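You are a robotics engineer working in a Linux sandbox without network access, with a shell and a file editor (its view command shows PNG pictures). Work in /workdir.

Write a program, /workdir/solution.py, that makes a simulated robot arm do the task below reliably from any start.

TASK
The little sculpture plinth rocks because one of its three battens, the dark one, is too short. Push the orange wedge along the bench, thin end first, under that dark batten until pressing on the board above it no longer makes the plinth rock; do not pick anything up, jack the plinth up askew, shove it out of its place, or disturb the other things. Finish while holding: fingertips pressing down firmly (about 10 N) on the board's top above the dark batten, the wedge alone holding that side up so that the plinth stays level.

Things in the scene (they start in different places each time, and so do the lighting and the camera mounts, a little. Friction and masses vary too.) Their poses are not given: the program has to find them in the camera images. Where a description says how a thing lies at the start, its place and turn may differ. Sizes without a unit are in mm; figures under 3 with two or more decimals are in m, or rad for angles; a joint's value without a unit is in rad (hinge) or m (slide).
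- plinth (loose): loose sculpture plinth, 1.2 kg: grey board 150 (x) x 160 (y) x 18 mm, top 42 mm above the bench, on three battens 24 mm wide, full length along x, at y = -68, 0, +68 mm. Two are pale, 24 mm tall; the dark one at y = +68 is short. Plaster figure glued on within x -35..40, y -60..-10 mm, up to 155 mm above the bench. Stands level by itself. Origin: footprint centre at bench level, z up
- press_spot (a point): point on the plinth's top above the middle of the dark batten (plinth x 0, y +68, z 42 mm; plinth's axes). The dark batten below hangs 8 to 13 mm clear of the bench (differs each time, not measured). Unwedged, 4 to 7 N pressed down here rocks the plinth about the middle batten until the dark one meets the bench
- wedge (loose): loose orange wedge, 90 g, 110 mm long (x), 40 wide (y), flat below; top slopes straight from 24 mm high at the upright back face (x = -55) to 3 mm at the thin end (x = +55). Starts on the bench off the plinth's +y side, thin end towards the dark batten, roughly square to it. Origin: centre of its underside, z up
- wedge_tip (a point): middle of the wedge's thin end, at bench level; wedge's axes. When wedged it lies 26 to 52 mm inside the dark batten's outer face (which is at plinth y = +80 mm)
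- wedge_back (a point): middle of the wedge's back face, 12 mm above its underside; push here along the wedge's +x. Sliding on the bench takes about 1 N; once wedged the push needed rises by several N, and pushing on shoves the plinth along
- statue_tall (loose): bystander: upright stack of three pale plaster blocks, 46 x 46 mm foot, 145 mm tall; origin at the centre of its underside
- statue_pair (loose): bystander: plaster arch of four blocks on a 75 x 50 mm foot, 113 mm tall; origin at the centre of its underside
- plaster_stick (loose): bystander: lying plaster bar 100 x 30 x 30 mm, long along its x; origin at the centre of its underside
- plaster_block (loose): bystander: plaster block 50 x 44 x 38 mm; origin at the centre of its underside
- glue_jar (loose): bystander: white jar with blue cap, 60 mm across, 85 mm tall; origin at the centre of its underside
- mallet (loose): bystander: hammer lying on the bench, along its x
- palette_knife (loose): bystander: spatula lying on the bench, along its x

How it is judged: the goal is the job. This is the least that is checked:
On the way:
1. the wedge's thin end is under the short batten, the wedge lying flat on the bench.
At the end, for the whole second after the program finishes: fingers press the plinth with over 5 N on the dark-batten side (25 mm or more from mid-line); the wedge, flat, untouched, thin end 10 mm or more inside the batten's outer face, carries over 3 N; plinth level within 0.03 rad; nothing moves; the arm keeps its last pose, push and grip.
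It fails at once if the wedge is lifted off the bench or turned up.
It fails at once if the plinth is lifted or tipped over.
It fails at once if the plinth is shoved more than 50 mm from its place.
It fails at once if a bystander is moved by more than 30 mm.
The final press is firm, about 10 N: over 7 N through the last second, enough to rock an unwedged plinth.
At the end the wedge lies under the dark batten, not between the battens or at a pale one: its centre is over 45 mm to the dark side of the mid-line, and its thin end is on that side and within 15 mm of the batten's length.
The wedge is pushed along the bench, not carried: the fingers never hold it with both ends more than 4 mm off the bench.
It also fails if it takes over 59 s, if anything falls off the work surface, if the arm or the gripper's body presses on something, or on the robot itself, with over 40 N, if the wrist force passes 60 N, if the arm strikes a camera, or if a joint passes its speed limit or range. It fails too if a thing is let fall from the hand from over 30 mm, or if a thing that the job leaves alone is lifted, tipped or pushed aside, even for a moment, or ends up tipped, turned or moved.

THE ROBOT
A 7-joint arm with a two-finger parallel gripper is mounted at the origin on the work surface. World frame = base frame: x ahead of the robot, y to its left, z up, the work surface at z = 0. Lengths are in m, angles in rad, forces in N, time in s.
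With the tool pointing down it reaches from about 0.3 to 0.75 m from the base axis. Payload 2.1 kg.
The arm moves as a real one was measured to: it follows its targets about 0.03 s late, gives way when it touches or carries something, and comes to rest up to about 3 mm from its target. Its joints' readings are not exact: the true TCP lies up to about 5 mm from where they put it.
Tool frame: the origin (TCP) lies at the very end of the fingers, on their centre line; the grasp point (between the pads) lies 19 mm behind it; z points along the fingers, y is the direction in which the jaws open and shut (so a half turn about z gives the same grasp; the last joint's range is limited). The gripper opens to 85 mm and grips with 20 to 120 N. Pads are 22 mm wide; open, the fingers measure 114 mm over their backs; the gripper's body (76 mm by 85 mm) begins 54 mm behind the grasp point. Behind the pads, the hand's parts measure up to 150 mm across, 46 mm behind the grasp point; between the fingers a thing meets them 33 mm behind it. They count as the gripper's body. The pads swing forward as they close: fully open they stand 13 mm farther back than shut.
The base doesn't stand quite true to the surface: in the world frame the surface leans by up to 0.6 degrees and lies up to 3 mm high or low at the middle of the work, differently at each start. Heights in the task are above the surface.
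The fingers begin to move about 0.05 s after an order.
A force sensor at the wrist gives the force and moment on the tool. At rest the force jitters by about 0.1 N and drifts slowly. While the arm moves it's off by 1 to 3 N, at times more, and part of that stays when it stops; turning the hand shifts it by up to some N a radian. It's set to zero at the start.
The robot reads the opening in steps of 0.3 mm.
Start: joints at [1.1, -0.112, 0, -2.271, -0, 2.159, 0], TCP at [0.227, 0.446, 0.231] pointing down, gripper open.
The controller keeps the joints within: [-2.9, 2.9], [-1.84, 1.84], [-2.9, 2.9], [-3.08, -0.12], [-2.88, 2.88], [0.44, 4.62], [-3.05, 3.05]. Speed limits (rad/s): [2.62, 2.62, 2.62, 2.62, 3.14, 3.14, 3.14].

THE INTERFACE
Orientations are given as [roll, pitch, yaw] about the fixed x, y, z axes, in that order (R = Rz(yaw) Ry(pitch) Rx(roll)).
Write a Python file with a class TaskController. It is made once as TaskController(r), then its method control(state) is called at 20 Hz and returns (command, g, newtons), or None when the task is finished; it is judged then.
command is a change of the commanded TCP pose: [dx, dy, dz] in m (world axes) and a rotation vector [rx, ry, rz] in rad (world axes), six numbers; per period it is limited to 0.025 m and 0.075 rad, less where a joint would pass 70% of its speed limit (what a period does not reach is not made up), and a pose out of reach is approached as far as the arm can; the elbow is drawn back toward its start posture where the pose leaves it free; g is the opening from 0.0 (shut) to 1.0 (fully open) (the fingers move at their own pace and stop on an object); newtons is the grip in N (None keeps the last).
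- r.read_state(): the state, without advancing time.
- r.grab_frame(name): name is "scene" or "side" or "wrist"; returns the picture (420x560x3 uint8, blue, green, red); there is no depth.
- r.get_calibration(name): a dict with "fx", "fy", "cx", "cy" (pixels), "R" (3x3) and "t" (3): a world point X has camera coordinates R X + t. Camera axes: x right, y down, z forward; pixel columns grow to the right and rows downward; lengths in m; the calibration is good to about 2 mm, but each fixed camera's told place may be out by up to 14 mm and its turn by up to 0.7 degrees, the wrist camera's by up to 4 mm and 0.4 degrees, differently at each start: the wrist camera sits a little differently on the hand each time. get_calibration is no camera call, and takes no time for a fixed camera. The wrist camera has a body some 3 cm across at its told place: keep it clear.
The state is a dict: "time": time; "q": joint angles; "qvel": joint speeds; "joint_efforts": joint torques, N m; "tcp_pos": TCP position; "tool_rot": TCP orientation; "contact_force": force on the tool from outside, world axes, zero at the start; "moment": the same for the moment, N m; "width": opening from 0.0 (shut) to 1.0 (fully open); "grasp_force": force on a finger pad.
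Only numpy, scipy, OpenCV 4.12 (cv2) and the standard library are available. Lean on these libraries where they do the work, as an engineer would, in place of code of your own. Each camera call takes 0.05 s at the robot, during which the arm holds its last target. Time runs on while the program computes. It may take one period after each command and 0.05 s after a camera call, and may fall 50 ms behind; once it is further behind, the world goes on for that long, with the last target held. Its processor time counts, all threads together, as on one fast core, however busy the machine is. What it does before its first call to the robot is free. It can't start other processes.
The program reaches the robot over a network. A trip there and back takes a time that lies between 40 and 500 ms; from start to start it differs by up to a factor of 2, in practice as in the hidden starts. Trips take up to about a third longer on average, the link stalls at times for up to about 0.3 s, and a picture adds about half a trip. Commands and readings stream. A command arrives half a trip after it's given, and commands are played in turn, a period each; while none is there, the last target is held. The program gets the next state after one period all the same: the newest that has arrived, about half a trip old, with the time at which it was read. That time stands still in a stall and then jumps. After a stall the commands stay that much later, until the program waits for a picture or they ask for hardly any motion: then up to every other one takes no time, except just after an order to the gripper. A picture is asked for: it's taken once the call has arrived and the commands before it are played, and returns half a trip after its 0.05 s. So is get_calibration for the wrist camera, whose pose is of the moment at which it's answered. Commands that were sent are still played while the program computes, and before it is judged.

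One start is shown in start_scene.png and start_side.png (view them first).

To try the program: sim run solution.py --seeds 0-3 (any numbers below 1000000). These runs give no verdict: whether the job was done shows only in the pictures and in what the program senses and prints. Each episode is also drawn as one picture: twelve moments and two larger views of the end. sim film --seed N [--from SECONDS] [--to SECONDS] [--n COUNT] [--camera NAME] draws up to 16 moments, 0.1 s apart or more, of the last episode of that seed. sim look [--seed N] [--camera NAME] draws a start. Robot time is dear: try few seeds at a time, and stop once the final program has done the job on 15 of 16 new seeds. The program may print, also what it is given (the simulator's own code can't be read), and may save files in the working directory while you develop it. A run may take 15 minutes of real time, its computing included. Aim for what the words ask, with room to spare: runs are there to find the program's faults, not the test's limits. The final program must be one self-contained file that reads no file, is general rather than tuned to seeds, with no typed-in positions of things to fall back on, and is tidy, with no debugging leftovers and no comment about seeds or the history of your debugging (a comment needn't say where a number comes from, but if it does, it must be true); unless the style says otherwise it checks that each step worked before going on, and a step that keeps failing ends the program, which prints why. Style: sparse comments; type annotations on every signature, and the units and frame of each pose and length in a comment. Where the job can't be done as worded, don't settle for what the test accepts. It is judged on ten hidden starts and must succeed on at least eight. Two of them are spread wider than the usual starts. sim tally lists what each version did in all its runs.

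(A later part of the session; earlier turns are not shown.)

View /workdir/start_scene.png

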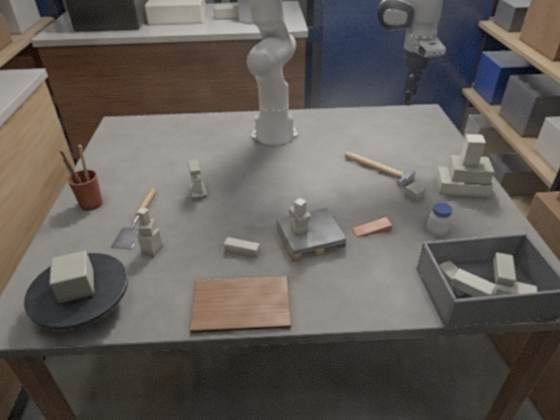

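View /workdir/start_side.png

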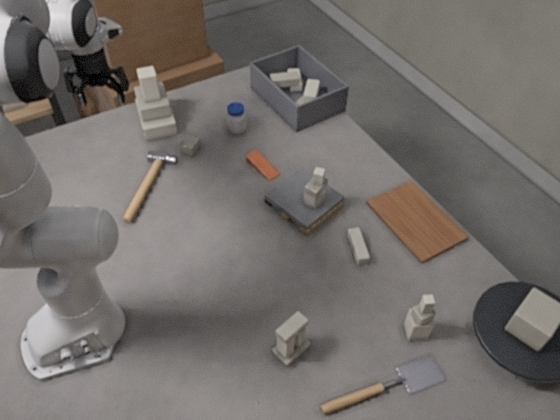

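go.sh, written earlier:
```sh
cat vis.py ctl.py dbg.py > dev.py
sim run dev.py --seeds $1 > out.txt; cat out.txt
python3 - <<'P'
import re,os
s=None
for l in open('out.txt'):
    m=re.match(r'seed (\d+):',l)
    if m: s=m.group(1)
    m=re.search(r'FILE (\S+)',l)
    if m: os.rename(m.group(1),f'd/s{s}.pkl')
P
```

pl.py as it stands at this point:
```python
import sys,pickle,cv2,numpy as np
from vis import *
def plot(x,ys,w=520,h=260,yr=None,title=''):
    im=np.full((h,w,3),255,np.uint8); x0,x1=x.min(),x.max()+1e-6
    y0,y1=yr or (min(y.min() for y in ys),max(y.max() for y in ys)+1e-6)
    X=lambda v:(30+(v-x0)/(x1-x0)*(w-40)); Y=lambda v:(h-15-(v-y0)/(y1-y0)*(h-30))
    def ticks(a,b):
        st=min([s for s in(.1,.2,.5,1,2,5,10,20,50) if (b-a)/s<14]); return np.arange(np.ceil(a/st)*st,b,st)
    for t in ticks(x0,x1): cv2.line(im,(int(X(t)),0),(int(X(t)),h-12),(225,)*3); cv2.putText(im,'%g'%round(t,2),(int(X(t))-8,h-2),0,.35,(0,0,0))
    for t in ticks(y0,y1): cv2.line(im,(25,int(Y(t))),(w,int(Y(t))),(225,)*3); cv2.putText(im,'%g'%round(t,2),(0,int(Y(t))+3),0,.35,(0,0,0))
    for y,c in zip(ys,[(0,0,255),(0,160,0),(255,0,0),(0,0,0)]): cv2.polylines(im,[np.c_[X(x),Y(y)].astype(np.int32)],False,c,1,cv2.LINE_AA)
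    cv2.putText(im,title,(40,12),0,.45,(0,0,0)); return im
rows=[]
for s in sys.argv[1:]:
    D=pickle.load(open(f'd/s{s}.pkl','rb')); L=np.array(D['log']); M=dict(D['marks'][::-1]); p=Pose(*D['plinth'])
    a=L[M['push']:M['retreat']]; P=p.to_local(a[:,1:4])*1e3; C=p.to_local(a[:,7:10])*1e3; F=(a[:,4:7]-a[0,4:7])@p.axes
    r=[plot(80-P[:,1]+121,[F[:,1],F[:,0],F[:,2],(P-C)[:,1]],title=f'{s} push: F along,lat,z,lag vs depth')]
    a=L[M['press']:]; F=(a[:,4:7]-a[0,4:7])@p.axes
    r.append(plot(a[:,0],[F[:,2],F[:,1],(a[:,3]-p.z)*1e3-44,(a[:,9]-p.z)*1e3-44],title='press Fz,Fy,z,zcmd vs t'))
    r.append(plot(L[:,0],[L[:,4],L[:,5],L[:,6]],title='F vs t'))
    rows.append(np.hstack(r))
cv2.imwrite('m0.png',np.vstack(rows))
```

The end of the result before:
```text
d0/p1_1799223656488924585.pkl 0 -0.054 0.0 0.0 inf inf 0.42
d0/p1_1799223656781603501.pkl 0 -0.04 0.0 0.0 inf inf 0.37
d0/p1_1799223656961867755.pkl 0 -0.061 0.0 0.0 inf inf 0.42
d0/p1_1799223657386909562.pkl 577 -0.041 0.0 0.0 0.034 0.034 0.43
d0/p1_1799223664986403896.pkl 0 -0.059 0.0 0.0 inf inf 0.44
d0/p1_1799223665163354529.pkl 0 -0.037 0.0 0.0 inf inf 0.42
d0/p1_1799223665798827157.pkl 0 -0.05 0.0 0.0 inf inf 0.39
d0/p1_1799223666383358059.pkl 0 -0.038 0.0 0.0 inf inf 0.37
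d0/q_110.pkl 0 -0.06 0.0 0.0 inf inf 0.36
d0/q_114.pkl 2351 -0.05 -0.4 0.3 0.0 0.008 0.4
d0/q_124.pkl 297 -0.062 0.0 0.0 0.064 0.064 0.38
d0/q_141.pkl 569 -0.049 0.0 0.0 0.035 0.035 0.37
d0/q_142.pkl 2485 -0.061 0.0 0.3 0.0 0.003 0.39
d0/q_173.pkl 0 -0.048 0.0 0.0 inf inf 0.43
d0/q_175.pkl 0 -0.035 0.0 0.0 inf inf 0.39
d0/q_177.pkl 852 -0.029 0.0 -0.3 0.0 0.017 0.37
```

```bash
cd /workdir; bash go.sh 3,114,142,175 ; python3 pl.py 3 114 142 175
```

```text
seed 3: ran (33.89 s, 0.4 s of it while the program computed)
  peaks : {'wrist_N': 10.9, 'joint_speed': 0.37}
    start tip [-29.9, 39.2] skew -5.2 V2-V1 [-0.6, -0.6, -0.8] z2 -0.7 t 7.3167
    lean 0.0 0.0 gap 0.004 t 12.05
    end tip [-31.0, -33.3] skew -0.4 plinth moved [0.6, -1.3] turn 0.2 scores [2.53, 0.62, 2.56] t 24.0917
    press True F [-4.   1.7 10.1] bench err vs V2 -1.8 V1 -2.6 sink 0.53 q7max 1.96
    Done: the wedge is 33 mm in and the plinth stands firm.
seed 114: ran (37.99 s, 0.47 s of it while the program computed)
  peaks : {'wrist_N': 12.27, 'joint_speed': 0.65}
    start tip [6.8, 50.0] skew 0.1 V2-V1 [0.8, -2.5, 3.1] z2 -0.7 t 7.9167
    lean -0.4 0.3 gap 0.004 t 12.675
    end tip [5.4, -28.5] skew -0.7 plinth moved [1.3, -1.7] turn 0.3 scores [1.33, 2.54, 2.57] t 24.1
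    press True F [-3.4  0.2 11.3] bench err vs V2 -0.1 V1 3.0 sink 0.73 q7max 0.84
    Done: the wedge is 29 mm in and the plinth stands firm.
seed 142: ran (30.53 s, 0.48 s of it while the program computed)
  peaks : {'wrist_N': 3.67, 'joint_speed': 0.73}
    start tip [12.5, 61.7] skew -4.6 V2-V1 [-3.6, -2.7, 2.1] z2 -1.0 t 7.9333
    lean 0.0 0.3 gap 0.004 t 12.65
    Stopped: the wedge and the plinth do not show after the push
seed 175: ran (37.42 s, 0.33 s of it while the program computed)
  peaks : {'wrist_N': 10.36, 'joint_speed': 0.37}
    start tip [-28.1, 35.1] skew -4.8 V2-V1 [6.1, -2.0, 2.4] z2 2.2 t 7.5917
    lean 0.0 0.0 gap 0.004 t 12.2167
    end tip [-28.3, -45.7] skew -0.1 plinth moved [-0.7, -2.3] turn 0.1 scores [1.66, 2.66, 2.57] t 26.9333
    press True F [-1.8 -0.1 10.1] bench err vs V2 0.2 V1 2.6 sink 0.59 q7max 1.46
    Done: the wedge is 46 mm in and the plinth stands firm.
seed 3 drawn, picture: /workdir/pics/film_25_3.png
seed 114 drawn, picture: /workdir/pics/film_25_114.png
seed 142 drawn, picture: /workdir/pics/film_25_142.png
seed 175 drawn, picture: /workdir/pics/film_25_175.png
4 run
Traceback (most recent call last):
  File "/workdir/pl.py", line 18, in <module>
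    a=L[M['press']:]; F=(a[:,4:7]-a[0,4:7])@p.axes
        ~^^^^^^^^^
KeyError: 'press'
```

```bash
cd /workdir; sed -i "s/L\[M\['press'\]:\]/L[M.get('press',0):]/" pl.py; python3 pl.py 3 114 142 175; cat > pv.py <<'E'
import pickle,cv2,numpy as np,sys
R=[]
for s in sys.argv[1:]:
    P=[p[1] for p in pickle.load(open(f'd/s{s}.pkl','rb'))['pics']]; R.append(np.hstack([P[2],P[3],P[4]]))
cv2.imwrite('m1.png',np.vstack(R))
E
python3 pv.py 114 142 175
```

View /workdir/m0.png

View /workdir/m1.png

View /workdir/pics/film_25_142.png

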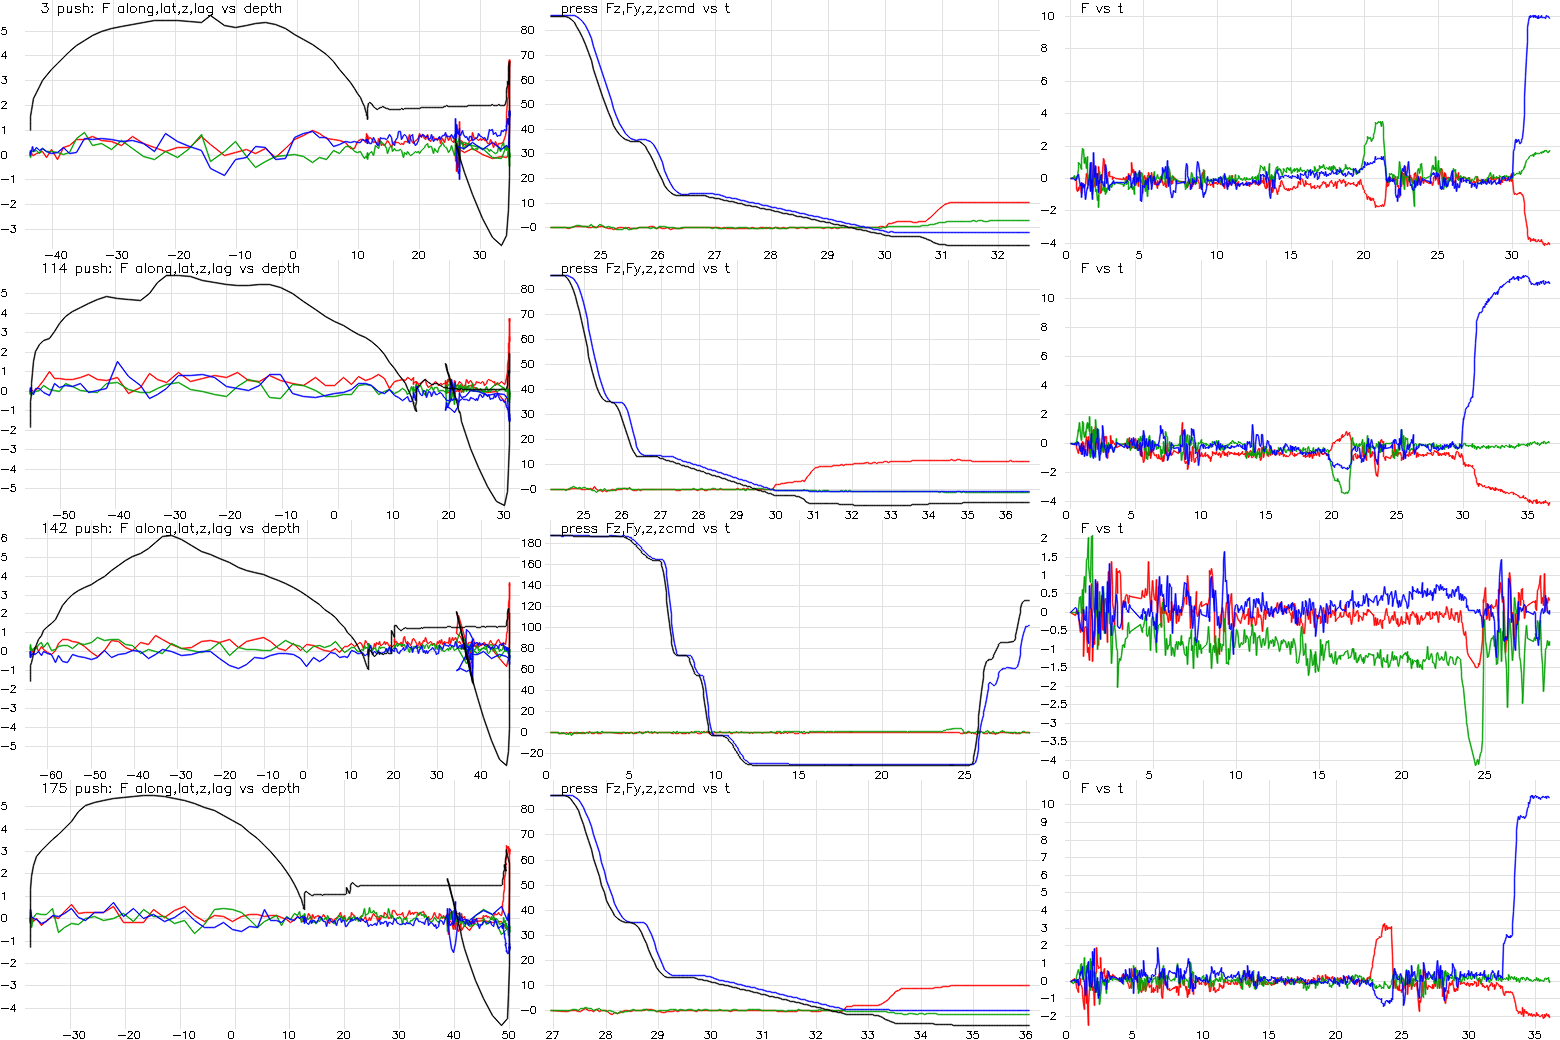

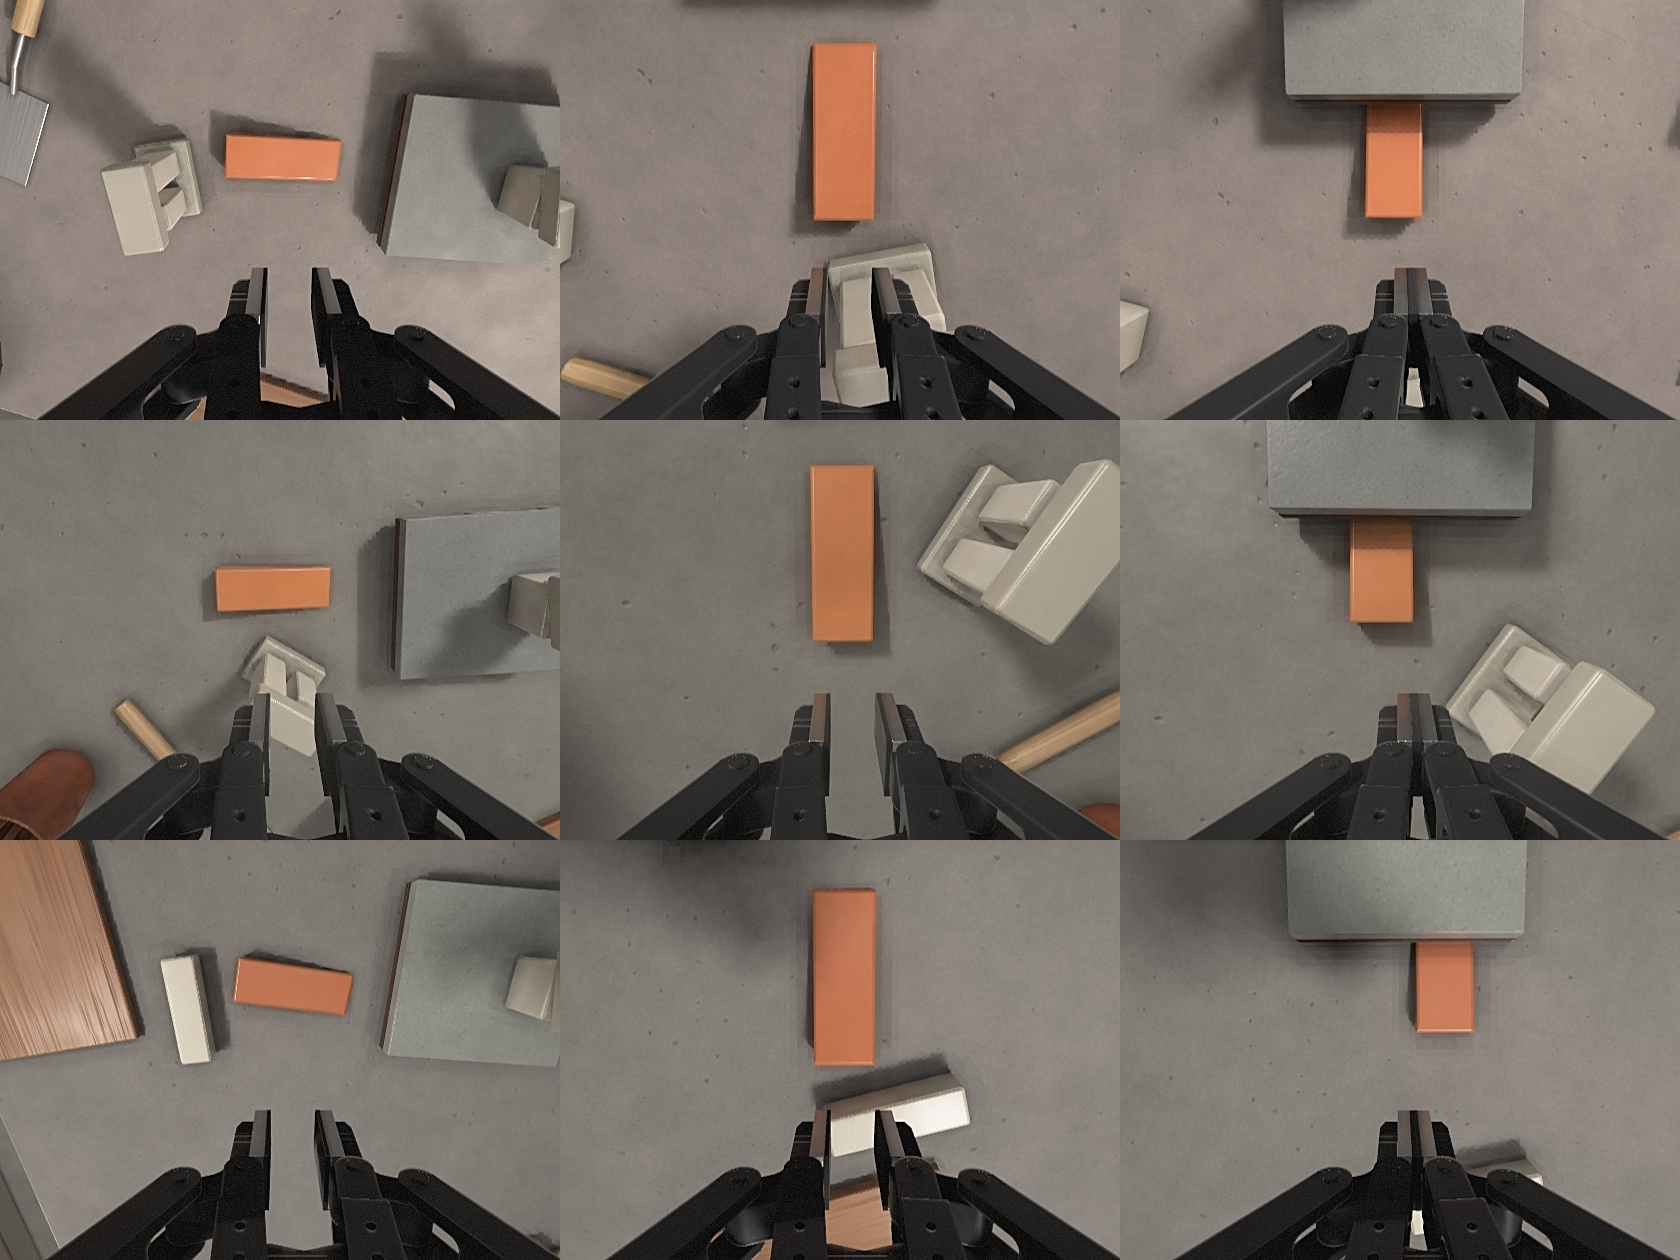

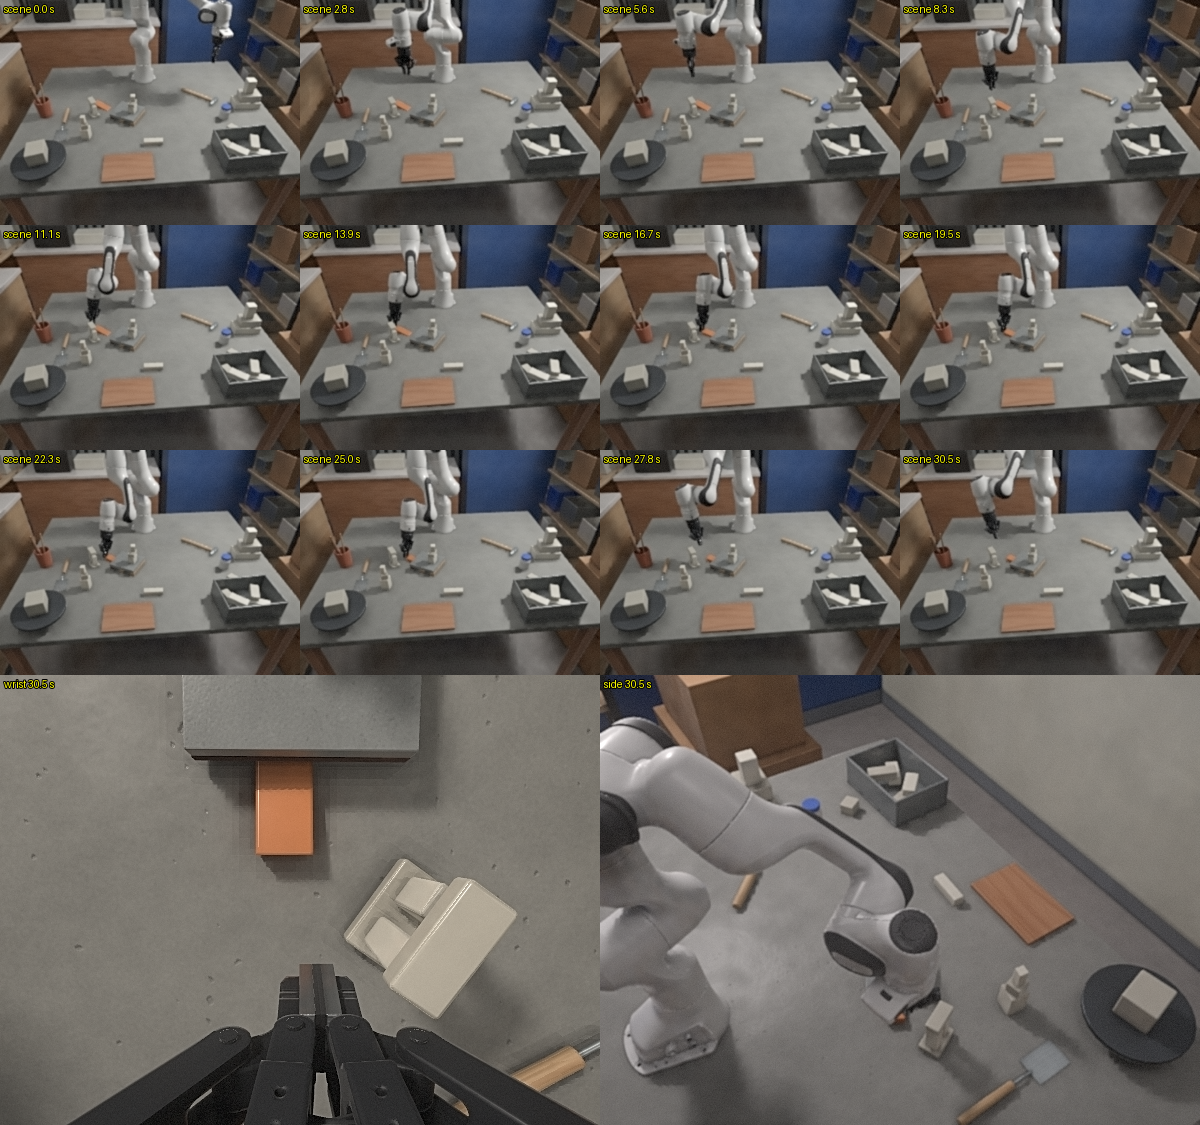

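```bash
cd /workdir; python3 - <<'E'
import pickle,numpy as np
np.set_printoptions(precision=2,suppress=True,linewidth=190)
D=pickle.load(open('d/s142.pkl','rb'));L=np.array(D['log']);M=dict(D['marks'])
for r in L[M['retreat']-28:M['retreat']+25]: print('%.2f'%r[0],(r[1:4]*1e3).round(),(r[7:10]*1e3).round(),r[10:13],r[13:20])
for s in (3,114,142,175):
    L=np.array(pickle.load(open(f'd/s{s}.pkl','rb'))['log']); dt=np.diff(L[:,0]); k=dt>0.01
    v=np.abs(np.diff(L[:,13:20],axis=0))[k]/dt[k,None]; print(s,v.max(0),L[1:,0][k][v.argmax(0)])
E
```

```text
25.06 [ 370. -258.   13.] [ 368. -262.   13.] [-2.06  0.    0.3 ] [-0.82  0.22  0.18 -2.78 -0.05  3.3   1.45]
25.11 [ 369. -259.   13.] [ 367. -263.   13.] [-2.06  0.    0.3 ] [-0.83  0.22  0.18 -2.78 -0.05  3.3   1.45]
25.16 [ 368. -261.   13.] [ 367. -263.   13.] [-2.06  0.    0.3 ] [-0.84  0.22  0.19 -2.78 -0.06  3.3   1.45]
25.21 [ 368. -261.   13.] [ 367. -263.   13.] [-2.06  0.    0.3 ] [-0.85  0.22  0.19 -2.78 -0.06  3.3   1.45]
25.26 [ 368. -262.   13.] [ 367. -263.   13.] [-2.06  0.    0.3 ] [-0.85  0.22  0.19 -2.78 -0.06  3.3   1.45]
25.31 [ 368. -262.   13.] [ 367. -263.   13.] [-2.06  0.    0.3 ] [-0.85  0.22  0.19 -2.78 -0.06  3.3   1.45]
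25.36 [ 368. -262.   13.] [ 367. -263.   13.] [-2.06  0.    0.3 ] [-0.85  0.22  0.19 -2.78 -0.06  3.3   1.45]
25.41 [ 368. -262.   13.] [ 367. -263.   14.] [-2.06  0.    0.3 ] [-0.85  0.22  0.19 -2.78 -0.06  3.3   1.45]
25.46 [ 368. -262.   13.] [ 367. -263.   16.] [-2.06  0.    0.3 ] [-0.85  0.22  0.19 -2.78 -0.06  3.3   1.45]
25.51 [ 368. -262.   13.] [ 367. -263.   20.] [-2.06  0.    0.3 ] [-0.86  0.22  0.19 -2.78 -0.06  3.3   1.45]
25.56 [ 368. -262.   14.] [ 367. -263.   24.] [-2.06  0.    0.3 ] [-0.86  0.22  0.2  -2.78 -0.07  3.3   1.45]
25.61 [ 368. -262.   15.] [ 367. -263.   29.] [-2.06  0.    0.3 ] [-0.87  0.22  0.2  -2.78 -0.07  3.29  1.45]
25.66 [ 369. -262.   18.] [ 367. -263.   36.] [-2.06  0.    0.3 ] [-0.88  0.21  0.22 -2.78 -0.07  3.29  1.45]
25.71 [ 370. -263.   22.] [ 367. -263.   43.] [-2.06  0.    0.3 ] [-0.9   0.19  0.24 -2.78 -0.08  3.27  1.46]
25.76 [ 370. -263.   28.] [ 367. -263.   50.] [-2.06  0.    0.3 ] [-0.94  0.17  0.27 -2.79 -0.09  3.26  1.47]
25.81 [ 370. -263.   34.] [ 367. -263.   58.] [-2.06  0.    0.3 ] [-0.99  0.15  0.32 -2.79 -0.09  3.23  1.47]
25.86 [ 370. -263.   42.] [ 367. -263.   67.] [-2.06  0.    0.3 ] [-1.07  0.12  0.4  -2.79 -0.1   3.21  1.48]
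25.91 [ 370. -263.   48.] [ 367. -263.   75.] [-2.06  0.    0.3 ] [-1.16  0.1   0.49 -2.8  -0.09  3.19  1.47]
25.96 [ 369. -264.   53.] [ 367. -263.   82.] [-2.06  0.    0.3 ] [-1.25  0.08  0.59 -2.8  -0.07  3.17  1.46]
26.01 [ 369. -264.   57.] [ 367. -263.   89.] [-2.06  0.    0.3 ] [-1.33  0.07  0.68 -2.8  -0.02  3.16  1.42]
26.06 [ 370. -264.   59.] [ 367. -263.   96.] [-2.06  0.    0.3 ] [-1.41  0.06  0.77 -2.8   0.04  3.15  1.38]
26.11 [ 370. -263.   62.] [ 367. -263.  101.] [-2.06  0.    0.3 ] [-1.48  0.05  0.86 -2.8   0.12  3.15  1.32]
26.16 [ 370. -264.   66.] [ 367. -263.  105.] [-2.06  0.    0.3 ] [-1.54  0.04  0.95 -2.8   0.22  3.13  1.24]
26.21 [ 369. -265.   70.] [ 367. -263.  109.] [-2.06  0.    0.3 ] [-1.58  0.02  1.01 -2.8   0.33  3.11  1.16]
26.26 [ 368. -266.   75.] [ 367. -263.  111.] [-2.06  0.    0.3 ] [-1.59 -0.01  1.04 -2.79  0.44  3.09  1.08]
26.31 [ 369. -266.   80.] [ 367. -263.  112.] [-2.06  0.    0.3 ] [-1.57 -0.04  1.04 -2.78  0.53  3.06  1.01]
26.36 [ 370. -264.   85.] [ 367. -263.  112.] [-2.06  0.    0.3 ] [-1.54 -0.07  1.02 -2.78  0.58  3.03  0.98]
26.41 [ 371. -263.   89.] [ 367. -263.  113.] [-2.06  0.    0.3 ] [-1.51 -0.09  0.99 -2.78  0.59  3.01  0.98]
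26.46 [ 371. -262.   91.] [ 367. -263.  113.] [-2.06  0.    0.3 ] [-1.48 -0.1   0.97 -2.78  0.59  3.01  0.98]
26.51 [ 371. -262.   91.] [ 367. -263.  113.] [-2.06  0.    0.3 ] [-1.46 -0.09  0.95 -2.78  0.59  3.01  0.98]
26.56 [ 369. -263.   90.] [ 367. -264.  113.] [-2.06  0.01  0.29] [-1.45 -0.09  0.93 -2.78  0.59  3.01  0.98]
26.61 [ 369. -264.   89.] [ 367. -264.  114.] [-2.06  0.02  0.27] [-1.44 -0.09  0.92 -2.78  0.58  3.01  0.98]
26.66 [ 368. -264.   88.] [ 368. -265.  115.] [-2.06  0.04  0.25] [-1.43 -0.08  0.9  -2.78  0.57  3.    0.99]
26.71 [ 368. -264.   88.] [ 368. -267.  117.] [-2.06  0.06  0.22] [-1.41 -0.08  0.88 -2.78  0.56  2.99  1.  ]
26.76 [ 368. -263.   88.] [ 368. -268.  119.] [-2.06  0.08  0.18] [-1.41 -0.08  0.86 -2.77  0.53  2.97  1.01]
26.81 [ 368. -263.   89.] [ 368. -270.  121.] [-2.06  0.1   0.15] [-1.4  -0.08  0.85 -2.75  0.51  2.92  1.03]
26.86 [ 369. -263.   91.] [ 369. -271.  123.] [-2.06  0.12  0.12] [-1.4  -0.08  0.82 -2.73  0.47  2.87  1.05]
26.91 [ 369. -265.   94.] [ 369. -273.  124.] [-2.06  0.14  0.08] [-1.4  -0.08  0.8  -2.69  0.44  2.8   1.06]
26.96 [ 369. -267.   97.] [ 369. -274.  126.] [-2.06  0.16  0.05] [-1.4  -0.07  0.77 -2.66  0.41  2.73  1.08]
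27.01 [ 370. -269.  100.] [ 369. -275.  127.] [-2.06  0.18  0.03] [-1.4  -0.05  0.75 -2.62  0.37  2.66  1.09]
27.06 [ 370. -271.  102.] [ 369. -276.  128.] [-2.06  0.19  0.01] [-1.4  -0.03  0.73 -2.58  0.34  2.6   1.1 ]
27.11 [ 370. -274.  103.] [ 370. -276.  129.] [-2.06  0.2   0.  ] [-1.4  -0.01  0.71 -2.54  0.32  2.54  1.11]
27.16 [ 371. -276.  103.] [ 370. -276.  129.] [-2.06  0.2   0.  ] [-1.4   0.01  0.69 -2.51  0.3   2.5   1.12]
27.21 [ 371. -278.  104.] [ 370. -276.  129.] [-2.06  0.2   0.  ] [-1.39  0.03  0.68 -2.49  0.28  2.47  1.12]
27.26 [ 371. -279.  104.] [ 370. -276.  129.] [-2.06  0.2   0.  ] [-1.38  0.04  0.66 -2.47  0.27  2.45  1.12]
27.31 [ 372. -279.  105.] [ 370. -276.  129.] [-2.06  0.2   0.  ] [-1.37  0.05  0.65 -2.47  0.27  2.45  1.13]
27.36 [ 372. -278.  105.] [ 370. -276.  129.] [-2.06  0.2   0.  ] [-1.36  0.04  0.64 -2.47  0.27  2.44  1.13]
27.41 [ 373. -277.  105.] [ 370. -276.  129.] [-2.06  0.2   0.  ] [-1.34  0.04  0.63 -2.47  0.27  2.44  1.13]
27.46 [ 373. -276.  105.] [ 370. -276.  129.] [-2.06  0.2   0.  ] [-1.33  0.04  0.62 -2.47  0.27  2.44  1.13]
27.51 [ 373. -276.  105.] [ 370. -276.  129.] [-2.06  0.2   0.  ] [-1.32  0.04  0.61 -2.47  0.27  2.44  1.13]
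27.88 [ 372. -277.  105.] [ 369. -276.  130.] [-2.06  0.2   0.  ] [-1.29  0.04  0.58 -2.47  0.27  2.44  1.13]
27.93 [ 372. -277.  105.] [ 369. -277.  131.] [-2.06  0.2   0.  ] [-1.29  0.04  0.58 -2.47  0.27  2.44  1.13]
27.98 [ 372. -277.  105.] [ 369. -278.  133.] [-2.06  0.2   0.  ] [-1.29  0.04  0.57 -2.47  0.27  2.44  1.13]
3 [0.54 0.43 0.35 0.33 0.76 0.43 1.16] [ 1.61 22.54  1.56  2.11 23.54  6.7   4.85]
114 [0.64 0.65 0.58 1.07 0.75 1.98 1.17] [ 1.82  2.52 14.43  8.7  23.5   8.7   5.47]
142 [1.83 0.8  1.88 0.78 2.24 1.43 1.67] [25.91  1.58 25.96 27.01 26.26 26.96 26.21]
175 [0.44 0.54 0.42 0.74 0.27 0.87 1.17] [ 2.22  2.12  1.57 26.43  2.17 26.38  5.04]
```

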